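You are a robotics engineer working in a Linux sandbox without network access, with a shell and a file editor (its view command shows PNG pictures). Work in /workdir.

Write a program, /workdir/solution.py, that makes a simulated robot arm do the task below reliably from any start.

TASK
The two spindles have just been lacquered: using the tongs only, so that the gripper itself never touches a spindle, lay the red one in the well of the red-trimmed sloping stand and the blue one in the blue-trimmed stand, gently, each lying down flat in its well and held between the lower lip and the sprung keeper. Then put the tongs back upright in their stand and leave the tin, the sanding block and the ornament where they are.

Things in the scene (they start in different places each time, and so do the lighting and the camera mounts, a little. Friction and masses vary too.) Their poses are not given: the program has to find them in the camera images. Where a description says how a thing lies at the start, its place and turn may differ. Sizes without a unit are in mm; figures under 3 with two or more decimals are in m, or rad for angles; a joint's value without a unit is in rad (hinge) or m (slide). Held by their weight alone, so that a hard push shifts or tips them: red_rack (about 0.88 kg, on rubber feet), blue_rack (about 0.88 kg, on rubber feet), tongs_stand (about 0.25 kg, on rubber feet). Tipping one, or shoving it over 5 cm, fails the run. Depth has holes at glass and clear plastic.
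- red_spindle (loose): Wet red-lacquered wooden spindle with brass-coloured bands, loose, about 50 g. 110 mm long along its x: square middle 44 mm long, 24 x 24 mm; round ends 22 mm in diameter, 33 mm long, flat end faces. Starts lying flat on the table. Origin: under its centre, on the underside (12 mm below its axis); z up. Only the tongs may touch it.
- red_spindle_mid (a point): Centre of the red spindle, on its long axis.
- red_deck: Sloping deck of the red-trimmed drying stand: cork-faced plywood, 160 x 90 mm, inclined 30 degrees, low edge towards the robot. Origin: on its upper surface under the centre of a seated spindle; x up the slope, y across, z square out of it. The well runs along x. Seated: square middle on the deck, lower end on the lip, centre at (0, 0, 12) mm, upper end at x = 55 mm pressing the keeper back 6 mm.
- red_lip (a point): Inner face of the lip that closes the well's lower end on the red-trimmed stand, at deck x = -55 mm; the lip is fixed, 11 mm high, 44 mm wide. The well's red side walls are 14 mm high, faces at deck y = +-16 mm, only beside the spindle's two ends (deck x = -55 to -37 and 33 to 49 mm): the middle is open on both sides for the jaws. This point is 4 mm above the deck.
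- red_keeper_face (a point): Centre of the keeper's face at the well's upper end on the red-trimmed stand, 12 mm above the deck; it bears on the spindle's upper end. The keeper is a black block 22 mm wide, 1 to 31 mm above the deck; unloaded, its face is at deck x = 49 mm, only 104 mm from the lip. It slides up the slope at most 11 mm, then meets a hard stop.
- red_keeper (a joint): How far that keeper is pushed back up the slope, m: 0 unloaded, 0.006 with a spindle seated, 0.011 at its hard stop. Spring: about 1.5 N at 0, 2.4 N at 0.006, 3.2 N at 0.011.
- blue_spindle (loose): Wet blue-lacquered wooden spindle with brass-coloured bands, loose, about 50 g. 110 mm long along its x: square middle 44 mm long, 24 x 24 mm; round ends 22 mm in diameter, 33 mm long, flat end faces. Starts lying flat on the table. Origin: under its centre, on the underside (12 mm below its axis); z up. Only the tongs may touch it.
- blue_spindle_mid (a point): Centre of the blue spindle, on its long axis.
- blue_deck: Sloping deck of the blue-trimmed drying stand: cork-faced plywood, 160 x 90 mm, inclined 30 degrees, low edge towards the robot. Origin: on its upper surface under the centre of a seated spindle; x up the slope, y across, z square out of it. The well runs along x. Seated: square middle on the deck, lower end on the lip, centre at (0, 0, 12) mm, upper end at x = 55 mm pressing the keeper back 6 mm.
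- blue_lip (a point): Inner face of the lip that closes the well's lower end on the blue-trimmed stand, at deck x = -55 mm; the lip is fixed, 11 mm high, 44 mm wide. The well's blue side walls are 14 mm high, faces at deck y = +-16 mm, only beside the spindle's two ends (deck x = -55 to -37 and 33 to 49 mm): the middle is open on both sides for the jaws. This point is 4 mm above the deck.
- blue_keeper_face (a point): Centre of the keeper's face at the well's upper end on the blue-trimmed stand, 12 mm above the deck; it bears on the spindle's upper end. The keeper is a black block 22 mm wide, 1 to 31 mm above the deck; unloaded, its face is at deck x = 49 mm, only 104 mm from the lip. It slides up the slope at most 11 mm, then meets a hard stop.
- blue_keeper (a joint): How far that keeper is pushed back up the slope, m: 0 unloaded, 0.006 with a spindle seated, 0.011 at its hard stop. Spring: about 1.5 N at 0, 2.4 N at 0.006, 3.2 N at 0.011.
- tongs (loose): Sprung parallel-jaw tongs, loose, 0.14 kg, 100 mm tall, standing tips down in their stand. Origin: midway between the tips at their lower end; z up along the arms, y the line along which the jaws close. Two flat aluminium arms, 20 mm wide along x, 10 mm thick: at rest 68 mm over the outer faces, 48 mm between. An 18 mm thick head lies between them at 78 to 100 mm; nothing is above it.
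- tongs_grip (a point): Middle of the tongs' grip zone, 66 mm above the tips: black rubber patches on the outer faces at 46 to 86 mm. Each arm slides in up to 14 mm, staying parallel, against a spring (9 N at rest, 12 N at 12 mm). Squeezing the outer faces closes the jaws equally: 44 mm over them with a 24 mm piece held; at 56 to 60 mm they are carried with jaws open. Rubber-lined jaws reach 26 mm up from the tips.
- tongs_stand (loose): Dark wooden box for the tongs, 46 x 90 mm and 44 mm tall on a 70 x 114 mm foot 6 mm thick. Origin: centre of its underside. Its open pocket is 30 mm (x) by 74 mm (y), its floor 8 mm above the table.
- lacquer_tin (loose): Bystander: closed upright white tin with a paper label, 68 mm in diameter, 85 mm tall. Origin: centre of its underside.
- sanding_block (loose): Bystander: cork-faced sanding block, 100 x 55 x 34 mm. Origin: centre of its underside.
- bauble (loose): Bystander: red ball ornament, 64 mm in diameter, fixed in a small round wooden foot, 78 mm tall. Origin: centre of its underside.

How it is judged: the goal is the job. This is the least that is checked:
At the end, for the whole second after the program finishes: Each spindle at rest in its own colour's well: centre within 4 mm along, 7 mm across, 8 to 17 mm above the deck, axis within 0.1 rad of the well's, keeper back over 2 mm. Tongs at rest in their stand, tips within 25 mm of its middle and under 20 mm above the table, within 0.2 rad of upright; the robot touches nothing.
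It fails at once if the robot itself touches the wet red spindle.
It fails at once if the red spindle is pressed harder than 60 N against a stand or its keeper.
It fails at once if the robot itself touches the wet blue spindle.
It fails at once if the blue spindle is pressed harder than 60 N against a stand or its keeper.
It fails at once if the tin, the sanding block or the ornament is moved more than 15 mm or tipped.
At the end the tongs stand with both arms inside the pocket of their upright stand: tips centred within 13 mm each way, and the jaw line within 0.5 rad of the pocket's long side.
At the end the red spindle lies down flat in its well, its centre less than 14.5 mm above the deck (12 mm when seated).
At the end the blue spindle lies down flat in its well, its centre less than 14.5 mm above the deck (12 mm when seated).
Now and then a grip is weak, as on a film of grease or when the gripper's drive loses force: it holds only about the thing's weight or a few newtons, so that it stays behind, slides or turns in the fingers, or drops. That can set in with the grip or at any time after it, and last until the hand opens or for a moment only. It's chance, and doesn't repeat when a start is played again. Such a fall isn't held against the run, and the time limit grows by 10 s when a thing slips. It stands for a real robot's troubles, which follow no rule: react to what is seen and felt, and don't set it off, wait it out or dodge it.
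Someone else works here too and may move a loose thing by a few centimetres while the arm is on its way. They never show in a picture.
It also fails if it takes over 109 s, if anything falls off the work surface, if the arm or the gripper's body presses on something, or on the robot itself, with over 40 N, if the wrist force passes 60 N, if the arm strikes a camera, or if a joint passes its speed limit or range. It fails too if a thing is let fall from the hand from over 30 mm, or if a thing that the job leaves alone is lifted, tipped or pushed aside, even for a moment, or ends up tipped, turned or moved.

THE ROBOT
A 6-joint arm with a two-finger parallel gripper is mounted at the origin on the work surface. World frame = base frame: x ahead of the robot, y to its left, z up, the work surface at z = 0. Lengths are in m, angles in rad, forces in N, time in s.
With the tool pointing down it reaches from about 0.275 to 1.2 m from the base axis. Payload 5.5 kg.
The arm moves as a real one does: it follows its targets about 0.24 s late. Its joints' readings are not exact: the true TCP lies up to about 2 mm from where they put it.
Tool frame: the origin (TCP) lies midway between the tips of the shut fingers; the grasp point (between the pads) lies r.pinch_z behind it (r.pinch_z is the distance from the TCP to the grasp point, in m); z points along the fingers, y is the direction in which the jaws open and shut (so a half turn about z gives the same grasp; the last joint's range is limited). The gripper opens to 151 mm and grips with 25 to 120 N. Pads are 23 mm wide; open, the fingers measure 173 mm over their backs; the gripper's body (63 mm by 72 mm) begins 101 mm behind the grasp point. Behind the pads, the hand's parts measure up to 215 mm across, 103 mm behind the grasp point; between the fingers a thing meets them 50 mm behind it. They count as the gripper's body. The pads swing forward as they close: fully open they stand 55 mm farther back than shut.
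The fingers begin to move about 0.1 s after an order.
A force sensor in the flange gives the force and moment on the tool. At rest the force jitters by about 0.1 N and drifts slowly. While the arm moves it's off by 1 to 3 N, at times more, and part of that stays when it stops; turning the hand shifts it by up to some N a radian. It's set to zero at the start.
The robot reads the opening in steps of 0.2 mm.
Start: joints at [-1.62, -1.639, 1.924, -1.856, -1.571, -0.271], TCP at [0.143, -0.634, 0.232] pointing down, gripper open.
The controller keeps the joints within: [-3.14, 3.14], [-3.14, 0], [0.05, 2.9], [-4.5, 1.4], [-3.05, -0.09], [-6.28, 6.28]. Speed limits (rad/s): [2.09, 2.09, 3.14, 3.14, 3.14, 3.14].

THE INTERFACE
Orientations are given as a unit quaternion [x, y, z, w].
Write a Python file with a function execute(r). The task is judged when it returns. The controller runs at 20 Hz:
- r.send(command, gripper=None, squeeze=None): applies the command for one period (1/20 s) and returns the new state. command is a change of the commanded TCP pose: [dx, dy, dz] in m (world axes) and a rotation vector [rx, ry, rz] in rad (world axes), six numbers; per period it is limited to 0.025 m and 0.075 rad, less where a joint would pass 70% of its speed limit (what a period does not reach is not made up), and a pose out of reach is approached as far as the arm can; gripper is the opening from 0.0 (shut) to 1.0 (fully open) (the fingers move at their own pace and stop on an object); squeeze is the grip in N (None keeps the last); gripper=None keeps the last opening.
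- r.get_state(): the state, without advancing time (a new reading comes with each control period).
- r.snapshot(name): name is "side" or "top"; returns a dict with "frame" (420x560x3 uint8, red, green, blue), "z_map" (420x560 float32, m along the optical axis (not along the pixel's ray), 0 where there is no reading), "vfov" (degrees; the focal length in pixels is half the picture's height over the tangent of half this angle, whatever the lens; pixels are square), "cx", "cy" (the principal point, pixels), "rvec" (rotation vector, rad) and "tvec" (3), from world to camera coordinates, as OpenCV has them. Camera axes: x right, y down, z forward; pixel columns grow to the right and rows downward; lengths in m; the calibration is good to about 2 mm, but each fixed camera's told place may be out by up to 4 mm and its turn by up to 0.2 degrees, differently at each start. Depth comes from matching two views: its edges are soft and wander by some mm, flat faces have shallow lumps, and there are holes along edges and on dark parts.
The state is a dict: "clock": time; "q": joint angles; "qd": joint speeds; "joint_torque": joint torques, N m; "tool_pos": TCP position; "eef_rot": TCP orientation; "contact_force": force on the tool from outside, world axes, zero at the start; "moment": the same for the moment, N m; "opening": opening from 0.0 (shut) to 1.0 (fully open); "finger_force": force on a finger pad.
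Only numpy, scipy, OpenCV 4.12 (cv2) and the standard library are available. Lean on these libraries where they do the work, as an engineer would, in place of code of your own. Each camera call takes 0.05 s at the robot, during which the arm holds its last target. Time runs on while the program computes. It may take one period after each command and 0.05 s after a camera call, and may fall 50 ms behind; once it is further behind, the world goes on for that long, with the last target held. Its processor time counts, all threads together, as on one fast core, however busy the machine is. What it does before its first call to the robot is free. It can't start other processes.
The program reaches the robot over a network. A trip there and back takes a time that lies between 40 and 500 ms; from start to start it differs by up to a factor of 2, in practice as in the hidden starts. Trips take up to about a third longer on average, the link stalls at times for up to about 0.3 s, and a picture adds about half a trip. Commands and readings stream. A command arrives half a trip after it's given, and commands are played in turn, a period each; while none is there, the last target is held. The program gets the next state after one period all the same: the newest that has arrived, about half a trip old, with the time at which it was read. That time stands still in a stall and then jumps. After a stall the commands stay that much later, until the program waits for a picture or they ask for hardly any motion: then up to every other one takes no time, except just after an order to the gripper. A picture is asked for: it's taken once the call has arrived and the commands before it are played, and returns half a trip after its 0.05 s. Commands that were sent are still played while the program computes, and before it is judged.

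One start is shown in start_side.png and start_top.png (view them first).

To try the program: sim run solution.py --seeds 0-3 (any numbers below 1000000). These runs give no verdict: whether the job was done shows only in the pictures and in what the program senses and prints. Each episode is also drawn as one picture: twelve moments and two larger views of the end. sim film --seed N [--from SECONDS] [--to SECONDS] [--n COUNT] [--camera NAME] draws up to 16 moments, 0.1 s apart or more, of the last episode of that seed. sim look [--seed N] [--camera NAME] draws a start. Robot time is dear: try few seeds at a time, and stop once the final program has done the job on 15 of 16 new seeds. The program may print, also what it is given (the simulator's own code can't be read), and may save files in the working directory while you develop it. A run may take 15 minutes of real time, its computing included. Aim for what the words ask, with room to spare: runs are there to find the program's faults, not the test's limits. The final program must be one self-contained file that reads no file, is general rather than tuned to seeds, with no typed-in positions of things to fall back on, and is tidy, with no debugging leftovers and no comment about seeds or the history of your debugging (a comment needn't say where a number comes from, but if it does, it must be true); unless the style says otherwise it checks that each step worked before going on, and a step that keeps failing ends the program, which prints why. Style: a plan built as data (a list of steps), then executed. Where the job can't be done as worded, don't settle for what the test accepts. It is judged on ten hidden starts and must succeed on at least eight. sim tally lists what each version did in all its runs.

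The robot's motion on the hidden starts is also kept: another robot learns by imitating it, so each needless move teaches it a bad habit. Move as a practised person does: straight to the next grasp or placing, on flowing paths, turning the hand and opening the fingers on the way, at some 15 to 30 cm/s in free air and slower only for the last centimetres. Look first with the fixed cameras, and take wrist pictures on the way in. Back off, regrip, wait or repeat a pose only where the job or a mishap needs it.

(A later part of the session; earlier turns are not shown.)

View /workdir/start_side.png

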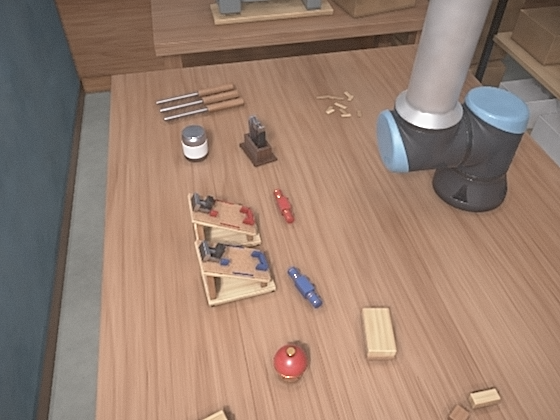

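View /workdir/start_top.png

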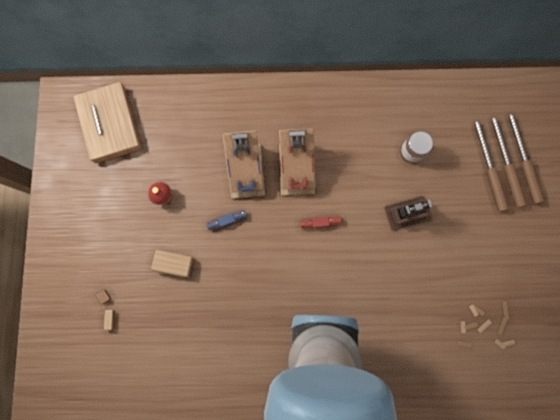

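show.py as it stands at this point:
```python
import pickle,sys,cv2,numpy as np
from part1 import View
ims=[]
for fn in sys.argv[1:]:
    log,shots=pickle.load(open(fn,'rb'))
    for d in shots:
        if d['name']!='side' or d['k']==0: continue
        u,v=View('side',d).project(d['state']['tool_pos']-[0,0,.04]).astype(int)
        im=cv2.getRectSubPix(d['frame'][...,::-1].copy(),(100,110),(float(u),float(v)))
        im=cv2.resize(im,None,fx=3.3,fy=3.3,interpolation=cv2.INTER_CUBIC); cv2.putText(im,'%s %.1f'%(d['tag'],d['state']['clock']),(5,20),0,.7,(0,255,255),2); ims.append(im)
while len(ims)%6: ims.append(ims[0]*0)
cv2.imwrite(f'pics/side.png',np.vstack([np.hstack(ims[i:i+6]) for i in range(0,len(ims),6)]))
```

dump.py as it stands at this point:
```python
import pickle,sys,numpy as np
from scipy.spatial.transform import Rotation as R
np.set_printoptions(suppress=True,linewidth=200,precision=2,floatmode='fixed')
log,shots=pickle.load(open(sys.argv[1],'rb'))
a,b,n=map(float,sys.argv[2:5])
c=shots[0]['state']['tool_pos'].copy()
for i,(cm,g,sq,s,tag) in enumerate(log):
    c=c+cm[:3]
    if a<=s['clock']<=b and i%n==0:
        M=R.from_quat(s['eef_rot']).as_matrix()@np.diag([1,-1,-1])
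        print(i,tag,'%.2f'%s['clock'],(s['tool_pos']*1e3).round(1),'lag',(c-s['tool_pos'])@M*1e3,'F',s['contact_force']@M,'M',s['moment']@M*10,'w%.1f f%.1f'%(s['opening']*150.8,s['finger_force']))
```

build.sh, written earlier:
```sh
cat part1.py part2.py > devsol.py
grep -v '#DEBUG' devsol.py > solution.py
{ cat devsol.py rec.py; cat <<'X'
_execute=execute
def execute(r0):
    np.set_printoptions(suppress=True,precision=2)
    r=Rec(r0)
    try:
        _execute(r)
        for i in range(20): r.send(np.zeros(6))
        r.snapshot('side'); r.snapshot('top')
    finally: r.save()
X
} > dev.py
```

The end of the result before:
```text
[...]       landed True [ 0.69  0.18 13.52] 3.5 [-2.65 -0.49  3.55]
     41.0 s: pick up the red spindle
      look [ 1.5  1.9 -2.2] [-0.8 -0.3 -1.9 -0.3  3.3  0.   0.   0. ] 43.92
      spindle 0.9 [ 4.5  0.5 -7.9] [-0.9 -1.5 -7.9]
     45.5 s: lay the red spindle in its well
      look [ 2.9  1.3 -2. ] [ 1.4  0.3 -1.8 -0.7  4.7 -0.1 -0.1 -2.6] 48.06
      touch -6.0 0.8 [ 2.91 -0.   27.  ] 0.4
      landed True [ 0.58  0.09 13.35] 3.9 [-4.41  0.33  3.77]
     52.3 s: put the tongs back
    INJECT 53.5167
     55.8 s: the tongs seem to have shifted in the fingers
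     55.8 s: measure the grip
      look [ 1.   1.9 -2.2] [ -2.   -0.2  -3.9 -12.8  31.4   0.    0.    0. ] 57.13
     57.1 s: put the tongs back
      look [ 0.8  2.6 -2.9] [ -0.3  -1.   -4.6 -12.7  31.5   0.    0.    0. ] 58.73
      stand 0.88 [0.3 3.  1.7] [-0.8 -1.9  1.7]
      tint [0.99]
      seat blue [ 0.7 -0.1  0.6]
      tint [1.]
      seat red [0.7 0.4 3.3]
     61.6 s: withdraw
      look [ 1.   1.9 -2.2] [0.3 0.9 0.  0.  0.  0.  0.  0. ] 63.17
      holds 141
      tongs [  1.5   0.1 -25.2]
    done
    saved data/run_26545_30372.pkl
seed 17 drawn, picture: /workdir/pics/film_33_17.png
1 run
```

```bash
cd /workdir; python3 show.py data/run_26521_30375.pkl; python3 dump.py data/run_26521_30375.pkl 28.2 32 2 | cut -c28-170; sim film --seed 16 --from 27 --to 31.8 --n 8
```

View /workdir/pics/side.png

```text
up 28.24 [ 295.50 -413.00  232.10] lag [12.72 56.42 -0.97] F [ 2.65  3.10 -0.02] M [ 1.24 -0.92 -0.02] w83.9 f0.0
up 28.34 [ 304.50 -400.00  232.10] lag [15.93 55.50 -2.67] F [3.71 3.78 1.46] M [ 1.27 -1.26  0.11] w83.9 f0.0
up 28.43 [ 312.70 -388.00  231.90] lag [19.17 55.57 -5.41] F [1.43 3.51 0.63] M [ 1.34 -1.14  0.03] w83.9 f0.0
up 28.54 [ 322.40 -373.90  231.30] lag [21.83 52.46 -9.14] F [3.43 3.59 0.58] M [ 1.45 -1.41  0.16] w83.9 f0.0
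up 28.64 [ 331.30 -360.90  229.90] lag [ 24.28  49.91 -14.03] F [3.01 3.20 0.35] M [ 1.63 -1.70  0.13] w83.9 f0.0
up 28.74 [ 340.20 -348.10  227.50] lag [ 25.98  46.16 -20.24] F [4.70 3.20 1.70] M [ 1.38 -2.03  0.29] w83.9 f0.0
up 28.84 [ 348.80 -335.50  223.70] lag [ 26.49  40.66 -27.52] F [3.43 4.59 0.17] M [ 1.70 -2.23  0.08] w83.9 f0.0
up 28.94 [ 357.00 -323.50  218.30] lag [ 25.32  33.19 -35.28] F [4.80 3.24 0.61] M [ 1.64 -3.21  0.36] w83.9 f0.0
up 29.04 [ 364.50 -312.50  210.70] lag [ 22.62  24.39 -42.14] F [3.61 4.36 0.02] M [ 2.06 -4.26  0.19] w83.9 f0.0
up 29.14 [ 370.70 -303.10  200.70] lag [ 19.14  15.50 -47.28] F [4.00 4.52 1.07] M [ 2.22 -5.84  0.30] w83.9 f0.0
up 29.24 [ 375.50 -295.80  188.60] lag [ 16.62   8.55 -50.55] F [5.29 5.08 1.00] M [ 2.51 -7.68  0.26] w83.9 f0.0
up 29.34 [ 378.60 -291.10  175.00] lag [ 15.80   4.11 -52.38] F [5.36 3.92 0.34] M [ 2.15 -9.47  0.37] w83.9 f0.0
up 29.44 [ 380.20 -288.50  160.50] lag [ 16.43   1.74 -53.35] F [4.15 4.47 0.56] M [  1.93 -10.91   0.22] w83.9 f0.0
up 29.54 [ 380.90 -287.20  145.50] lag [ 17.68   0.61 -54.06] F [ 4.96  3.95 -0.28] M [  1.53 -12.61   0.27] w83.9 f0.0
up 29.64 [ 381.00 -286.80  130.20] lag [ 18.09   0.14 -53.82] F [4.39 4.98 0.52] M [  1.93 -14.38   0.12] w83.9 f0.0
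up 29.74 [ 380.60 -286.60  114.60] lag [ 14.55  -0.03 -51.37] F [3.72 3.58 0.38] M [  1.55 -15.89   0.03] w83.9 f0.0
up 29.84 [ 379.60 -286.80   98.90] lag [  9.80  -0.04 -44.30] F [4.22 4.92 0.47] M [  1.70 -18.20  -0.05] w83.9 f0.0
up 29.94 [ 377.30 -287.20   84.00] lag [  5.70   0.01 -32.24] F [5.17 3.81 1.13] M [  1.52 -20.49   0.13] w83.9 f0.0
up 30.04 [ 373.50 -287.80   71.60] lag [  2.88  -0.03 -19.74] F [5.80 4.00 0.46] M [  1.49 -20.73   0.29] w83.9 f0.0
up 30.14 [ 369.80 -288.40   62.90] lag [  1.38  -0.09 -10.45] F [ 3.92  3.81 -1.09] M [  1.57 -20.14   0.05] w83.9 f0.0
up 30.24 [ 367.40 -288.90   58.00] lag [ 0.65 -0.10 -4.95] F [ 4.07  3.22 -0.51] M [  1.46 -20.02   0.23] w83.9 f0.0
up 30.34 [ 366.20 -289.10   55.60] lag [ 0.30 -0.07 -2.25] F [ 3.75  3.78 -0.52] M [  1.57 -19.81   0.06] w83.9 f0.0
up 30.44 [ 365.60 -289.30   54.40] lag [ 0.13 -0.04 -1.00] F [3.46 4.24 0.09] M [  1.75 -19.74  -0.03] w83.9 f0.0
up 30.54 [ 365.40 -289.30   53.90] lag [ 0.06 -0.02 -0.44] F [3.39 3.97 0.11] M [  1.79 -19.72  -0.03] w83.9 f0.0
up 30.64 [ 365.30 -289.40   53.70] lag [ 0.03 -0.01 -1.81] F [3.60 3.74 0.04] M [  1.61 -19.77   0.09] w83.9 f0.0
up 30.74 [ 365.20 -289.40   53.60] lag [ 0.01 -0.00 -7.03] F [3.73 3.51 0.21] M [  1.63 -19.72   0.11] w83.9 f0.0
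up 30.84 [ 365.10 -289.40   53.40] lag [ -0.01   0.03 -13.72] F [3.60 3.28 0.59] M [  1.50 -19.73   0.14] w83.9 f0.0
up 30.94 [ 364.20 -289.70   52.10] lag [ -0.04   0.09 -19.18] F [3.25 3.35 0.70] M [  1.30 -19.61   0.14] w83.9 f0.0
up 31.04 [ 362.20 -290.10   49.10] lag [ -0.06   0.12 -22.52] F [4.21 4.13 0.54] M [  1.66 -19.83   0.10] w83.9 f0.0
up 31.14 [ 359.20 -290.60   44.70] lag [ -0.06   0.11 -24.19] F [3.70 3.70 0.28] M [  1.78 -19.78   0.05] w83.9 f0.0
up 31.24 [ 355.70 -291.30   39.60] lag [ -0.07   0.10 -24.97] F [ 3.44  3.66 -0.14] M [  1.57 -19.70   0.03] w83.9 f0.0
up 31.34 [ 351.90 -292.00   34.20] lag [ -0.07   0.10 -25.31] F [3.82 4.17 0.10] M [  1.69 -19.82   0.08] w83.9 f0.0
up 31.44 [ 348.10 -292.70   28.50] lag [ -0.08   0.09 -25.12] F [3.88 3.72 0.26] M [  1.72 -19.92   0.16] w83.9 f0.0
up 31.54 [ 344.20 -293.40   22.90] lag [ -0.07   0.07 -21.97] F [4.44 4.04 0.01] M [  1.58 -20.04   0.24] w83.9 f0.0
up 31.64 [ 340.30 -294.20   17.20] lag [ -0.07   0.07 -15.66] F [4.13 3.51 0.68] M [  1.41 -19.94   0.21] w83.9 f0.0
picture: /workdir/pics/part_0_16.png
```

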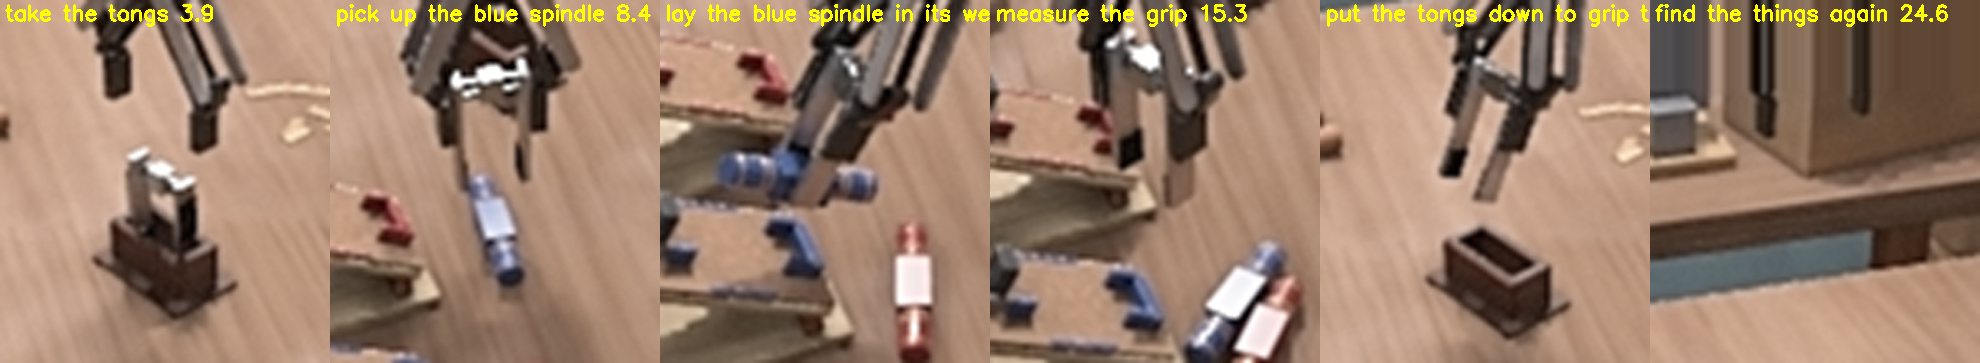

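```bash
cd /workdir && cat build.sh && wc -l part*.py && cat part1.py
```

```bash
cd /workdir && cat part2.py
```

```bash
cd /workdir && cat part3.py
```

```text
cat part1.py part2.py part3.py > devsol.py
grep -v '#DEBUG' devsol.py > solution.py
{ cat devsol.py rec.py; cat <<'X'
_execute=execute
def execute(r0):
    np.set_printoptions(suppress=True,precision=2)
    r=Rec(r0)
    try:
        _execute(r)
        for i in range(20): r.send(np.zeros(6))
        r.snapshot('side'); r.snapshot('top')
    finally: r.save()
X
} > dev.py
  508 part1.py
  202 part2.py
  625 part3.py
 1335 total
"""Lay two wet spindles in their drying stands with the tongs, then put the tongs back.

Things are found by drawing their known shapes and fitting the drawing to the colour pictures. The side camera is
lined up with the robot by fitting the hand itself. The keeper and the deck are found by touch. The job is a list of
steps (see make_plan); after a mishap the list is made anew from what is left to do.

Shapes are given in mm, everything else in m, rad, N and s. The "hand" frame is the tool frame turned over, so that
its z points from the fingertips to the wrist, like the z of the tongs.
"""
from collections import Counter, namedtuple
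from functools import lru_cache, partial
from itertools import product

import cv2
import numpy as np
from numpy.linalg import inv, norm
from scipy.spatial.transform import Rotation

cv2.setNumThreads(1)

MM = 1e-3
PERIOD = 0.05
SLOPE = np.radians(30)
DECK_HEIGHT = 0.075         # of a deck's origin above the table, measured with the two cameras
POCKET_FLOOR, POCKET_RIM = 0.008, 0.044
GRIP_ZONE = 0.066           # above the tips of the tongs
RADIUS = 0.012              # of a spindle's square middle
TIP_GAP = 0.004             # left under the tips when a spindle is picked up
KEEPER_TOUCH = -0.006       # deck x of a spindle's centre when its end meets the unloaded keeper
FULL_WIDTH, FINGER_LINK, FLANGE_LEVER = 0.151, 0.080, 0.36
LOADED = 0.042               # the opening with a spindle in the jaws
WIDE, SNUG, CARRY, PINCH = 0.098, 0.065, 0.059, 0.035   # openings: clear of the tongs, on them, jaws open, jaws shut
SQUEEZE = 40
TRIES = 4


class Mishap(Exception):
    """A step did not work; the plan is made anew."""


class GiveUp(Exception):
    """The job cannot be finished."""


# ------------------------------------------------------------------------------------------------------ poses

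def pose(xyz=(0, 0, 0), yaw=0.0, pitch=0.0, roll=0.0):
    """4x4 transform: roll about x, then pitch about y, then yaw about z, then shift."""
    T = shift(*xyz)
    T[:3, :3] = Rotation.from_euler("ZYX", [yaw, pitch, roll]).as_matrix()
    return T


def shift(x=0.0, y=0.0, z=0.0):
    T = np.eye(4)
    T[:3, 3] = x, y, z
    return T


def coords(T):
    """x, y, z, yaw, pitch and roll of a transform."""
    return np.r_[T[:3, 3], Rotation.from_matrix(T[:3, :3]).as_euler("ZYX")]


def wrap(angle):
    return (angle + np.pi) % (2 * np.pi) - np.pi


def local(T, point):
    return (point - T[:3, 3]) @ T[:3, :3]


def on_table(p, z=0.0):
    return pose((p[0], p[1], z), p[2])


def deck_pose(p):
    return pose((p[0], p[1], DECK_HEIGHT), p[2], -SLOPE)


def stowed_pose(p):
    x, y, pitch = p[3:] if len(p) > 3 else (0, 0, 0)
    return on_table(p) @ pose((x, y, POCKET_FLOOR), pitch=pitch)


def moved(T, vector):
    return shift(*vector) @ T


def pad_swing(width):
    """How far the pads stand behind their shut position at this opening."""
    return FINGER_LINK - np.sqrt(FINGER_LINK ** 2 - min(width / 2, 0.076) ** 2)


UP = np.array([0.0, 0.0, 1.0])
HALF_TURN = pose(yaw=np.pi)
TURN_OVER = np.diag([1.0, -1.0, -1.0])

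# ----------------------------------------------------------------------------------------------------- shapes
# A shape is a list of convex solids. A scene is a list of (shape, pose), drawn in that order. Sizes that the task
# does not give were measured in the camera pictures.

WOOD = np.array([175, 133, 105], np.float32)
PAINTS = {"red": (185, 75, 75), "blue": (80, 105, 165), "cork": (190, 150, 115), "ply": (215, 195, 155),
          "black": (55, 50, 47), "lining": (45, 38, 35), "metal": (160, 155, 150), "mirror": (180, 145, 120),
          "walnut": (100, 72, 60), "hole": (45, 35, 30), "white": (200, 190, 185)}


class Solid:
    """Convex prism along x over a (y, z) outline. Like faces of solids with one paint and tag share a colour."""

    def __init__(self, x, outline, paint, tag=""):
        n = len(outline)
        self.verts = np.array([(end, y, z) for end in x for y, z in outline], float) * MM
        self.faces = [np.arange(n), np.arange(n, 2 * n)]
        self.faces += [np.array([i, (i + 1) % n, (i + 1) % n + n, i + n]) for i in range(n)]
        self.centre = self.verts.mean(0)
        mids = np.array([self.verts[face].mean(0) for face in self.faces])
        self.normals = mids - self.centre
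        self.offsets = (mids * self.normals).sum(1)
        self.keys = [(paint, tag, n, i) for i in range(n + 2)]


def box(x, y, z, paint, tag=""):
    (y0, y1), (z0, z1) = sorted(y), z
    return Solid(sorted(x), [(y0, z0), (y1, z0), (y1, z1), (y0, z1)], paint, tag)


def span(side, near, far):
    return side * near, side * far


@lru_cache(None)
def spindle_shape(colour):
    turn = np.arange(10) * np.pi / 5
    ends = [Solid(sorted(span(s, 22, 55)), 11.3 * np.c_[np.cos(turn), np.sin(turn)], colour, "end") for s in (-1, 1)]
    return ends + [box((-22, 22), (-12, 12), (-12, 12), colour, "middle")]


@lru_cache(None)
def rack_shapes(colour, near, pushed):
    """The shapes of a drying stand that lie behind a seated spindle, and those that lie before it."""
    def walls(side):
        return [box(x, span(side, 16, 22), (0, 14), colour) for x in ((-55, -37), (33, 49))]

    face = 55 if pushed else 49
    marks = [box((-25, 25), span(s, 38, 44), (0, 1), colour, "strip") for s in (-1, 1)]
    keeper = [box((face, face + 12), (-11, 11), (1, 31), "black"), box((80, 90), (-20, 20), (0, 20), "metal"),
              box((face + 12, 80), (-3, 3), (10, 16), "metal", "pin")]
    keeper += [box((49, 80), span(s, 11.5, 17.5), (0, 9), "metal", "rail") for s in (-1, 1)]
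    behind = [[box((-70, 90), (-45, 45), (-9, -0.1), "ply")], [box((-70, 90), (-45, 45), (-0.1, 0), "cork")],
              marks + [box((49, 80), (-12, 12), (0, 0.5), "black", "bed")],
              [box((-64, -55), (-22, 22), (0, 11), colour)], walls(-near)]
    return behind, [walls(near) + keeper]


STAND_SHAPES = [[box((-35, 35), (-57, 57), (0, 6), "walnut", "foot")], [box((-23, 23), (-45, 45), (6, 44), "walnut")],
                [box((-15, 15), (-37, 37), (44, 44.1), "hole")]]


@lru_cache(None)
def tongs_shapes(width, near, how):
    """The shapes of the tongs' far arm and head, and those of their near arm.

    `how` is "stowed" (drawn above the rim only), "upright" (the arms mirror the table) or "lying"."""
    half, stowed = width / 2, how == "stowed"
    low, paint = 36 * stowed, "mirror" if how == "upright" else "metal"

    def arm(side):
        inner = [[box((-4.5, 4.5), span(side, 8.5, half - 7), (82.5, 94), "metal", "rod")]]
        if not stowed:
            inner.append([box((-10, 10), span(side, half - 9.3, half - 7), (0.5, 25), "lining")])
        return inner + [[box((-10, 10), span(side, half - 7, half - 2), (low, 98), paint, side == near)],
                        [box((-10, 10), span(side, half - 2, half), (low or 46, 86), "black", "patch")]]

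    return arm(-near)[::-1] + [[box((-7.5, 7.5), (-8.5, 8.5), (79, 96), "metal", "head")]], arm(near)


@lru_cache(None)
def hand_shapes(width, near, front):
    """The shapes of the hand that lie behind what it holds, and those that lie before it."""
    half, back = width / 2, pad_swing(width * MM) / MM

    def link(x, side, root, end, reach, paint):
        a, b = np.multiply(root, (side, 1)), np.multiply(np.add(end, (half, back)), (side, 1))
        across = reach * np.array([b[1] - a[1], a[0] - b[0]]) / norm(b - a)
        return Solid(sorted(x), [a - across, b - across, b + across, a + across], paint, (x, side))

    def finger(side):
        return [box((-11.5, 11.5), span(side, half, half + 10), (back, back + 40), "black", "finger"),
                box((-12.5, 12.5), span(side, half + 3, half + 18), (back + 40, back + 57), "black", "knuckle"),
                *(link(span(face, 9.5, 13.5), side, (13.5, 125), (9.5, 53.5), 3.5, "black") for face in (-1, 1))]

    def plates(face):
        return [link(span(face, 17, 21), side, (24, 148), (25.5, 61.5), 7.5, "white") for side in (-1, 1)]

    return [plates(-front), finger(-near)], [finger(near), plates(front)]


def placed(shapes, T):
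    return [(shape, T) for shape in shapes]


def side_of(T, eye, axis=1):
    return 1 if local(T, eye)[axis] > 0 else -1


def spindle_scene(colour, T):
    return [(spindle_shape(colour), T)]


def rack_scene(eye, colour, deck, between=(), pushed=False):
    behind, before = rack_shapes(colour, side_of(deck, eye), pushed)
    return placed(behind, deck) + list(between) + placed(before, deck)


def tongs_scene(eye, T, width=0.068, between=(), how="upright"):
    behind, before = tongs_shapes(round(width / MM), side_of(T, eye), how)
    return placed(behind, T) + list(between) + placed(before, T)


def hand_scene(eye, hand, width, between=()):
    behind, before = hand_shapes(round(width / MM), side_of(hand, eye), side_of(hand, eye, 0))
    return placed(behind, hand) + list(between) + placed(before, hand)


LIES = {"upright": np.eye(4), "flat": pose((-0.05, 0, 0.01), pitch=np.pi / 2),
        "on edge": pose((-0.05, 0, 0.034), np.pi / 2, roll=np.pi / 2)}     # the ways the tongs rest on the table


def loose_tongs_scene(lie, eye, p):
    return tongs_scene(eye, on_table(p) @ LIES[lie], how="upright" if lie == "upright" else "lying")


def empty_stand_scene(eye, p):
    return placed(STAND_SHAPES, on_table(p))


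def full_stand_scene(eye, p):
    """p holds the stand's x, y and yaw, and may go on with the tongs' x, y and pitch in it."""
    return empty_stand_scene(eye, p) + tongs_scene(eye, stowed_pose(p), how="stowed")


# --------------------------------------------------------------------------------------------------- pictures

SMOOTHING = {"top": (0.3, 1.1), "side": (0.85, 0.8)}    # blur given to the picture and to drawings, in pixels
FINE = 4                                                # drawings are made at this multiple of the resolution
SHADE = WOOD / norm(WOOD)
METRIC = np.eye(3, dtype=np.float32) - 0.65 * np.outer(SHADE, SHADE)    # plays down shadows on the wood


class View:
    """One picture with its camera, which is taken to stand `offset` away from its told place."""

    def __init__(self, name, shot, offset=(0, 0, 0)):
        softening, self.blur = SMOOTHING[name]
        self.image = cv2.GaussianBlur(shot["frame"].astype(np.float32), (0, 0), softening)
        self.depth = shot["z_map"]
        self.focal = self.depth.shape[0] / 2 / np.tan(np.radians(shot["vfov"]) / 2)
        self.principal = np.array([shot["cx"], shot["cy"]])
        self.axes = cv2.Rodrigues(np.asarray(shot["rvec"], float))[0]
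        self.eye = offset - self.axes.T @ np.ravel(shot["tvec"])

    def project(self, points):
        p = (points - self.eye) @ self.axes.T
        return p[..., :2] / p[..., 2:] * self.focal + self.principal

    def rays(self, uv):
        xy = (np.asarray(uv) - self.principal) / self.focal
        return np.concatenate([xy, np.ones_like(xy[..., :1])], -1) @ self.axes

    def at_height(self, uv, z):
        rays = self.rays(uv)
        return self.eye + rays * ((z - self.eye[2]) / rays[..., 2:])

    def cloud(self):
        rows, cols = self.depth.shape
        rays = self.rays(np.dstack(np.meshgrid(np.arange(cols), np.arange(rows))))
        return np.where(self.depth[..., None] > 0, self.eye + rays * self.depth[..., None], np.nan)


class Canvas:
    """The window of a view around a scene, in which scenes are drawn for comparison."""

    def __init__(self, view, scene, margin):
        uv = view.project(np.vstack([s.verts @ T[:3, :3].T + T[:3, 3] for shape, T in scene for s in shape]))
        self.view = view
        self.corner = np.maximum(uv.min(0) - margin, 0).astype(int)
        right, bottom = np.maximum(uv.max(0) + margin, 0).astype(int)
        self.window = np.s_[self.corner[1]:bottom, self.corner[0]:right]
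        self.image = view.image[self.window]
        self.rows, self.cols = self.image.shape[:2]
        if min(self.rows, self.cols) < 8:
            raise GiveUp("something that must be seen is outside the picture")
        self.ids = {}

    def labels(self, scene):
        """Finely drawn picture of the faces' numbers; 0 is the backdrop."""
        view, out = self.view, np.zeros((self.rows * FINE, self.cols * FINE), np.uint8)
        scale, origin = 16 * FINE * view.focal, 16 * ((view.principal - self.corner + 0.5) * FINE - 0.5) + 0.5
        for shape, T in scene:
            eye, turn = local(T, view.eye), T[:3, :3].T @ view.axes.T
            for solid in sorted(shape, key=lambda s: s.centre @ (2 * eye - s.centre)):
                p = (solid.verts - eye) @ turn
                uv = (p[:, :2] / p[:, 2:] * scale + origin).astype(np.int32)
                for i in (solid.normals @ eye > solid.offsets).nonzero()[0]:
                    number = self.ids.setdefault(solid.keys[i], len(self.ids) + 1)
                    cv2.fillConvexPoly(out, uv[solid.faces[i]], number, cv2.LINE_8, 4)
        return out

    def cover(self, scene):
        """The share of each pixel that the backdrop and each face take."""
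        labels = self.labels(scene).reshape(self.rows, FINE, self.cols, FINE)
        n = len(self.ids) + 1
        first = n * np.arange(self.rows * self.cols).reshape(self.rows, 1, self.cols, 1)
        count = np.bincount((first + labels).ravel(), minlength=self.rows * self.cols * n)
        return self.blurred(count.reshape(self.rows, self.cols, n)) / FINE ** 2

    def paint(self, scene, backdrop, colours=None):
        labels = self.labels(scene)
        table = np.zeros((256, 4), np.uint8)
        table[0, 3] = 255
        for key, number in self.ids.items():
            table[number, :3] = (colours or {}).get(key, PAINTS[key[0]])
        fine = table.view(np.uint32).take(labels).view(np.uint8).reshape(*labels.shape, 4)
        out = self.blurred(cv2.resize(fine, (self.cols, self.rows), interpolation=cv2.INTER_AREA))
        return out[..., :3] + out[..., 3:] / 255 * backdrop

    def blurred(self, picture):
        return cv2.GaussianBlur(picture.astype(np.float32), (7, 7), self.view.blur)

    def equations(self, scene_of, p, steps):
        """Normal equations for a change of p, in steps. The faces' colours and the backdrop are estimated too."""
        scene = scene_of(p)
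        cover = self.cover(scene)
        clear = (cover[..., :1] > 0.97) + np.float32(1e-4)
        sums = cv2.GaussianBlur(np.dstack([self.image * clear, clear]), (0, 0), 2)
        backdrop = sums[..., :3] / sums[..., 3:]
        near = cover[..., 0] < 0.995
        faces = cover[near][:, 1:]
        usual = np.array([PAINTS[key[0]] for key in self.ids], np.float32)
        rest = self.image[near] - cover[near][:, :1] * backdrop[near] - faces @ usual
        weight = np.ones((len(faces), 1), np.float32)
        for _ in range(2):
            solver = np.linalg.solve(faces.T @ (faces * weight) + 0.3 * np.eye(len(usual)), (faces * weight).T)
            change = solver @ rest
            error = (rest - faces @ change) @ METRIC
            weight = 1 / (1 + (error ** 2).sum(1, keepdims=True) / 14 ** 2)
        self.colours = dict(zip(self.ids, np.clip(usual + change, 0, 255)))
        self.backdrop = backdrop
        slopes = np.stack([(self.paint(scene_of(p + d), backdrop, self.colours)
                            - self.paint(scene_of(p - d), backdrop, self.colours))[near] @ METRIC / 2
                           for d in np.diag(steps)], -1).reshape(len(faces), -1)
        slopes = (slopes - faces @ (solver @ slopes)).reshape(-1, len(p))
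        weighted = slopes.T * np.repeat(weight, 3) / 20 ** 2
        return weighted @ slopes, weighted @ error.ravel()


def fit(views, scene_of, start, steps=(MM, MM, 0.02), spread=np.inf, front=(), rounds=8):
    """Gauss-Newton fit of scene_of(eye, p) to the pictures, partly hidden by the scene `front`.

    `spread` says how far p is expected to lie from `start`."""
    p, steps = np.array(start, float), np.asarray(steps, float)
    canvases = [Canvas(view, scene_of(view.eye, p), 8) for view in views]
    pull = (steps / spread) ** 2 + 1e-3
    for _ in range(rounds):
        parts = [c.equations(lambda q: scene_of(c.view.eye, q) + list(front), p, steps) for c in canvases]
        H, g = (sum(part) for part in zip(*parts))
        move = np.clip(1.2 * np.linalg.solve(H + np.diag(pull), g - pull * (p - start) / steps), -3, 3)
        p += move * steps
        if np.abs(move).max() < 0.25:
            break
    return p


def mismatch(view, scenes, backdrop):
    """How unlike the picture each scene is, drawn in the usual colours over an earlier picture."""
    canvas = Canvas(view, scenes[0], 18)
    behind = backdrop[canvas.window]
    light = np.clip(128 * canvas.image.mean(2) / (behind.mean(2) + 1), 0, 255).astype(np.uint8)
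    behind = behind * np.clip(cv2.medianBlur(light, 31) / 128, 0.6, 1.4)[..., None].astype(np.float32)
    errors = [(canvas.paint(scene, behind) - canvas.image) @ METRIC for scene in scenes]
    return np.array([np.log1p((error ** 2).sum(2) / 30 ** 2).sum() for error in errors])


def best_match(view, scene_of, candidates, backdrop, margin=0.0):
    """The candidate whose scene is most like the picture; the first stands unless it is beaten by `margin`."""
    costs = mismatch(view, [scene_of(view.eye, p) for p in candidates], backdrop)
    costs[0] -= margin
    return candidates[np.argmin(costs)]


def tint(image, colour):
    """0 on wood, metal and black, up to 1 on lacquer of that colour."""
    r, g, b = cv2.split(image)
    level = np.minimum((2 * r - 5 * g + 3 * b - 40) / 80, (r - g) / 40) if colour == "red" else (b - r) / 40 + 0.3
    return np.clip(level, 0, 1)


def darkness(image):
    return -np.minimum(image.max(2), 150)


def locate(view, scene_of, guess, height, reach, turns, feature=lambda image: image @ METRIC):
    """Search for an upright thing's x, y and yaw near a guess by template matching; also returns the match, 0 to 1."""
    centre = view.project(np.r_[guess[:2], height])
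    area = Canvas(view, scene_of(view.eye, guess), 6 + reach * view.focal / norm(view.eye - np.r_[guess[:2], height]))
    picture, backdrop = feature(area.image), np.median(area.image[::3, ::3], (0, 1))
    found = []
    for turn in turns:
        scene = scene_of(view.eye, guess + np.array([0, 0, turn]))
        canvas = Canvas(view, scene, 3)
        if canvas.rows <= area.rows and canvas.cols <= area.cols:
            template = feature(canvas.paint(scene, backdrop))
            energy = ((template - template.mean((0, 1))) ** 2).sum()
            scores = np.minimum(cv2.matchTemplate(picture, template, cv2.TM_CCOEFF_NORMED),
                                cv2.matchTemplate(picture, template, cv2.TM_CCOEFF) * (2 / energy))
            _, score, _, where = cv2.minMaxLoc(scores)
            found.append((score, *view.at_height(centre + area.corner + where - canvas.corner, height)[:2], guess[2] + turn))
    score, *p = max(found)
    return np.array(p), score


def blobs(mask, least):
    count, labels, stats, _ = cv2.connectedComponentsWithStats(mask.astype(np.uint8))
    return [labels == i for i in range(1, count) if stats[i, cv2.CC_STAT_AREA] >= least]


def opened(mask, size):
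    return cv2.morphologyEx(mask.astype(np.uint8), cv2.MORPH_OPEN, np.ones((size, size)))


def footprint(view, blob, height):
    """x, y and heading of a blob that lies at this height, and its length and width."""
    xy = view.at_height(np.argwhere(blob)[:, ::-1], height)[:, :2]
    values, vectors = np.linalg.eigh(np.cov(xy.T))
    return np.r_[xy.mean(0), np.arctan2(vectors[1, 1], vectors[0, 1])], *np.sqrt(12 * values[::-1])


def rough_racks(cloud):
    """x, y and yaw of each 30 degree slope of a deck's size."""
    z, found = cloud[..., 2], []
    for blob in blobs(opened(cv2.medianBlur(((z > 0.055) & (z < 0.17)).astype(np.uint8), 3), 7), 700):
        points = cloud[(cv2.erode(blob.astype(np.uint8), np.ones((7, 7))) > 0) & (z > 0.065) & (z < 0.105)]
        if len(points) > 150:
            mean = points.mean(0)
            rise = np.linalg.lstsq(points[:, :2] - mean[:2], points[:, 2] - mean[2], rcond=None)[0]
            if abs(np.arctan(norm(rise)) - SLOPE) < 0.15 and rise @ mean[:2] > 0 and norm(mean[:2]) > 0.35:
                xy = mean[:2] + (DECK_HEIGHT - mean[2]) / np.tan(SLOPE) * rise / norm(rise)
                found.append(np.r_[xy, np.arctan2(rise[1], rise[0])])
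    return found


def rough_stand(view, cloud):
    """x, y and yaw of the darkest raised thing of the tongs stand's size, or None."""
    z, found = np.nan_to_num(cloud[..., 2], nan=POCKET_RIM), []
    for blob in blobs(opened(z > 0.02, 3), 300):
        p, length, width = footprint(view, blob, POCKET_RIM)
        if 0.07 < length < 0.15 and 0.035 < width < 0.09 and 0.06 < z[blob].max() < 0.13:
            found.append((np.median(view.image[blob]), *(p - [0, 0, np.pi / 2])))
    return np.array(min(found)[1:]) if found else None


def rough_spindle(view, cloud, colour, ignore):
    """x, y, z, yaw and pitch of the best match for a spindle outside the mask `ignore`, or None."""
    level, z = tint(view.image, colour), cloud[..., 2]
    mask = (level > 0.3) & (z > -0.02) & (z < 0.15) & ~ignore
    found = []
    for blob in blobs(cv2.morphologyEx(mask.astype(np.uint8), cv2.MORPH_CLOSE, np.ones((5, 5))), 100):
        points = cloud[blob & mask]
        height = max(np.median(points[:, 2]) - 0.004, RADIUS)
        p, length, width = footprint(view, blob, height)
        if 0.07 < length < 0.15 and 0.012 < width < 0.045:
            rise = np.polyfit(points[:, :2] @ (np.cos(p[2]), np.sin(p[2])), points[:, 2], 1)[0]
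            found.append((level[blob].sum(), p[0], p[1], height, p[2], -np.arctan(rise)))
    return np.array(max(found)[1:]) if found else None


def paint_out(view, earlier, spindles):
    """Cover the spindles with the table's colour in the view; returns the earlier picture, covered likewise."""
    mask = np.zeros(view.depth.shape, np.uint8)
    for T in spindles:
        ends = view.project(T[:3, 3] + np.outer((-0.045, 0.045), T[:3, 0])).round().astype(int)
        cv2.line(mask, *map(tuple, ends.tolist()), 1, round(0.03 * view.focal / norm(view.eye - T[:3, 3])))
    wood = cv2.medianBlur(view.image.astype(np.uint8), 61).astype(np.float32)
    view.image, earlier = (np.where(mask[..., None] > 0, wood, image) for image in (view.image, earlier))
    return earlier


def rough_tongs(view, earlier):
    """x and y of the largest grey things that are new since the earlier picture."""
    r, _, b = cv2.split(view.image)
    new = (r - b < 0.16 * (r + b)) & (norm(cv2.GaussianBlur(view.image - earlier, (0, 0), 1), axis=2) > 25)
    found = []
    for blob in blobs(cv2.dilate(new.astype(np.uint8), np.ones((7, 7))), 300):
        xy = footprint(view, blob, 0.03)[0][:2]
        if norm(xy) > 0.3 and blob.sum() < 3000:
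            found.append(((blob & new).sum(), *xy))
    print("  grey", np.round(found, 2).tolist())  #DEBUG
    return [np.array(xy) for _, *xy in sorted(found)[-2:]]


def holds_tongs(view, stand):
    """Whether the depth picture shows something standing over the stand's pocket."""
    x, y, z = local(on_table(stand), view.cloud().reshape(-1, 3)).T
    count = np.count_nonzero((np.abs(x) < 0.02) & (np.abs(y) < 0.045) & (z > 0.065) & (z < 0.115))
    print("  holds", count)  #DEBUG
    return count > 30
```

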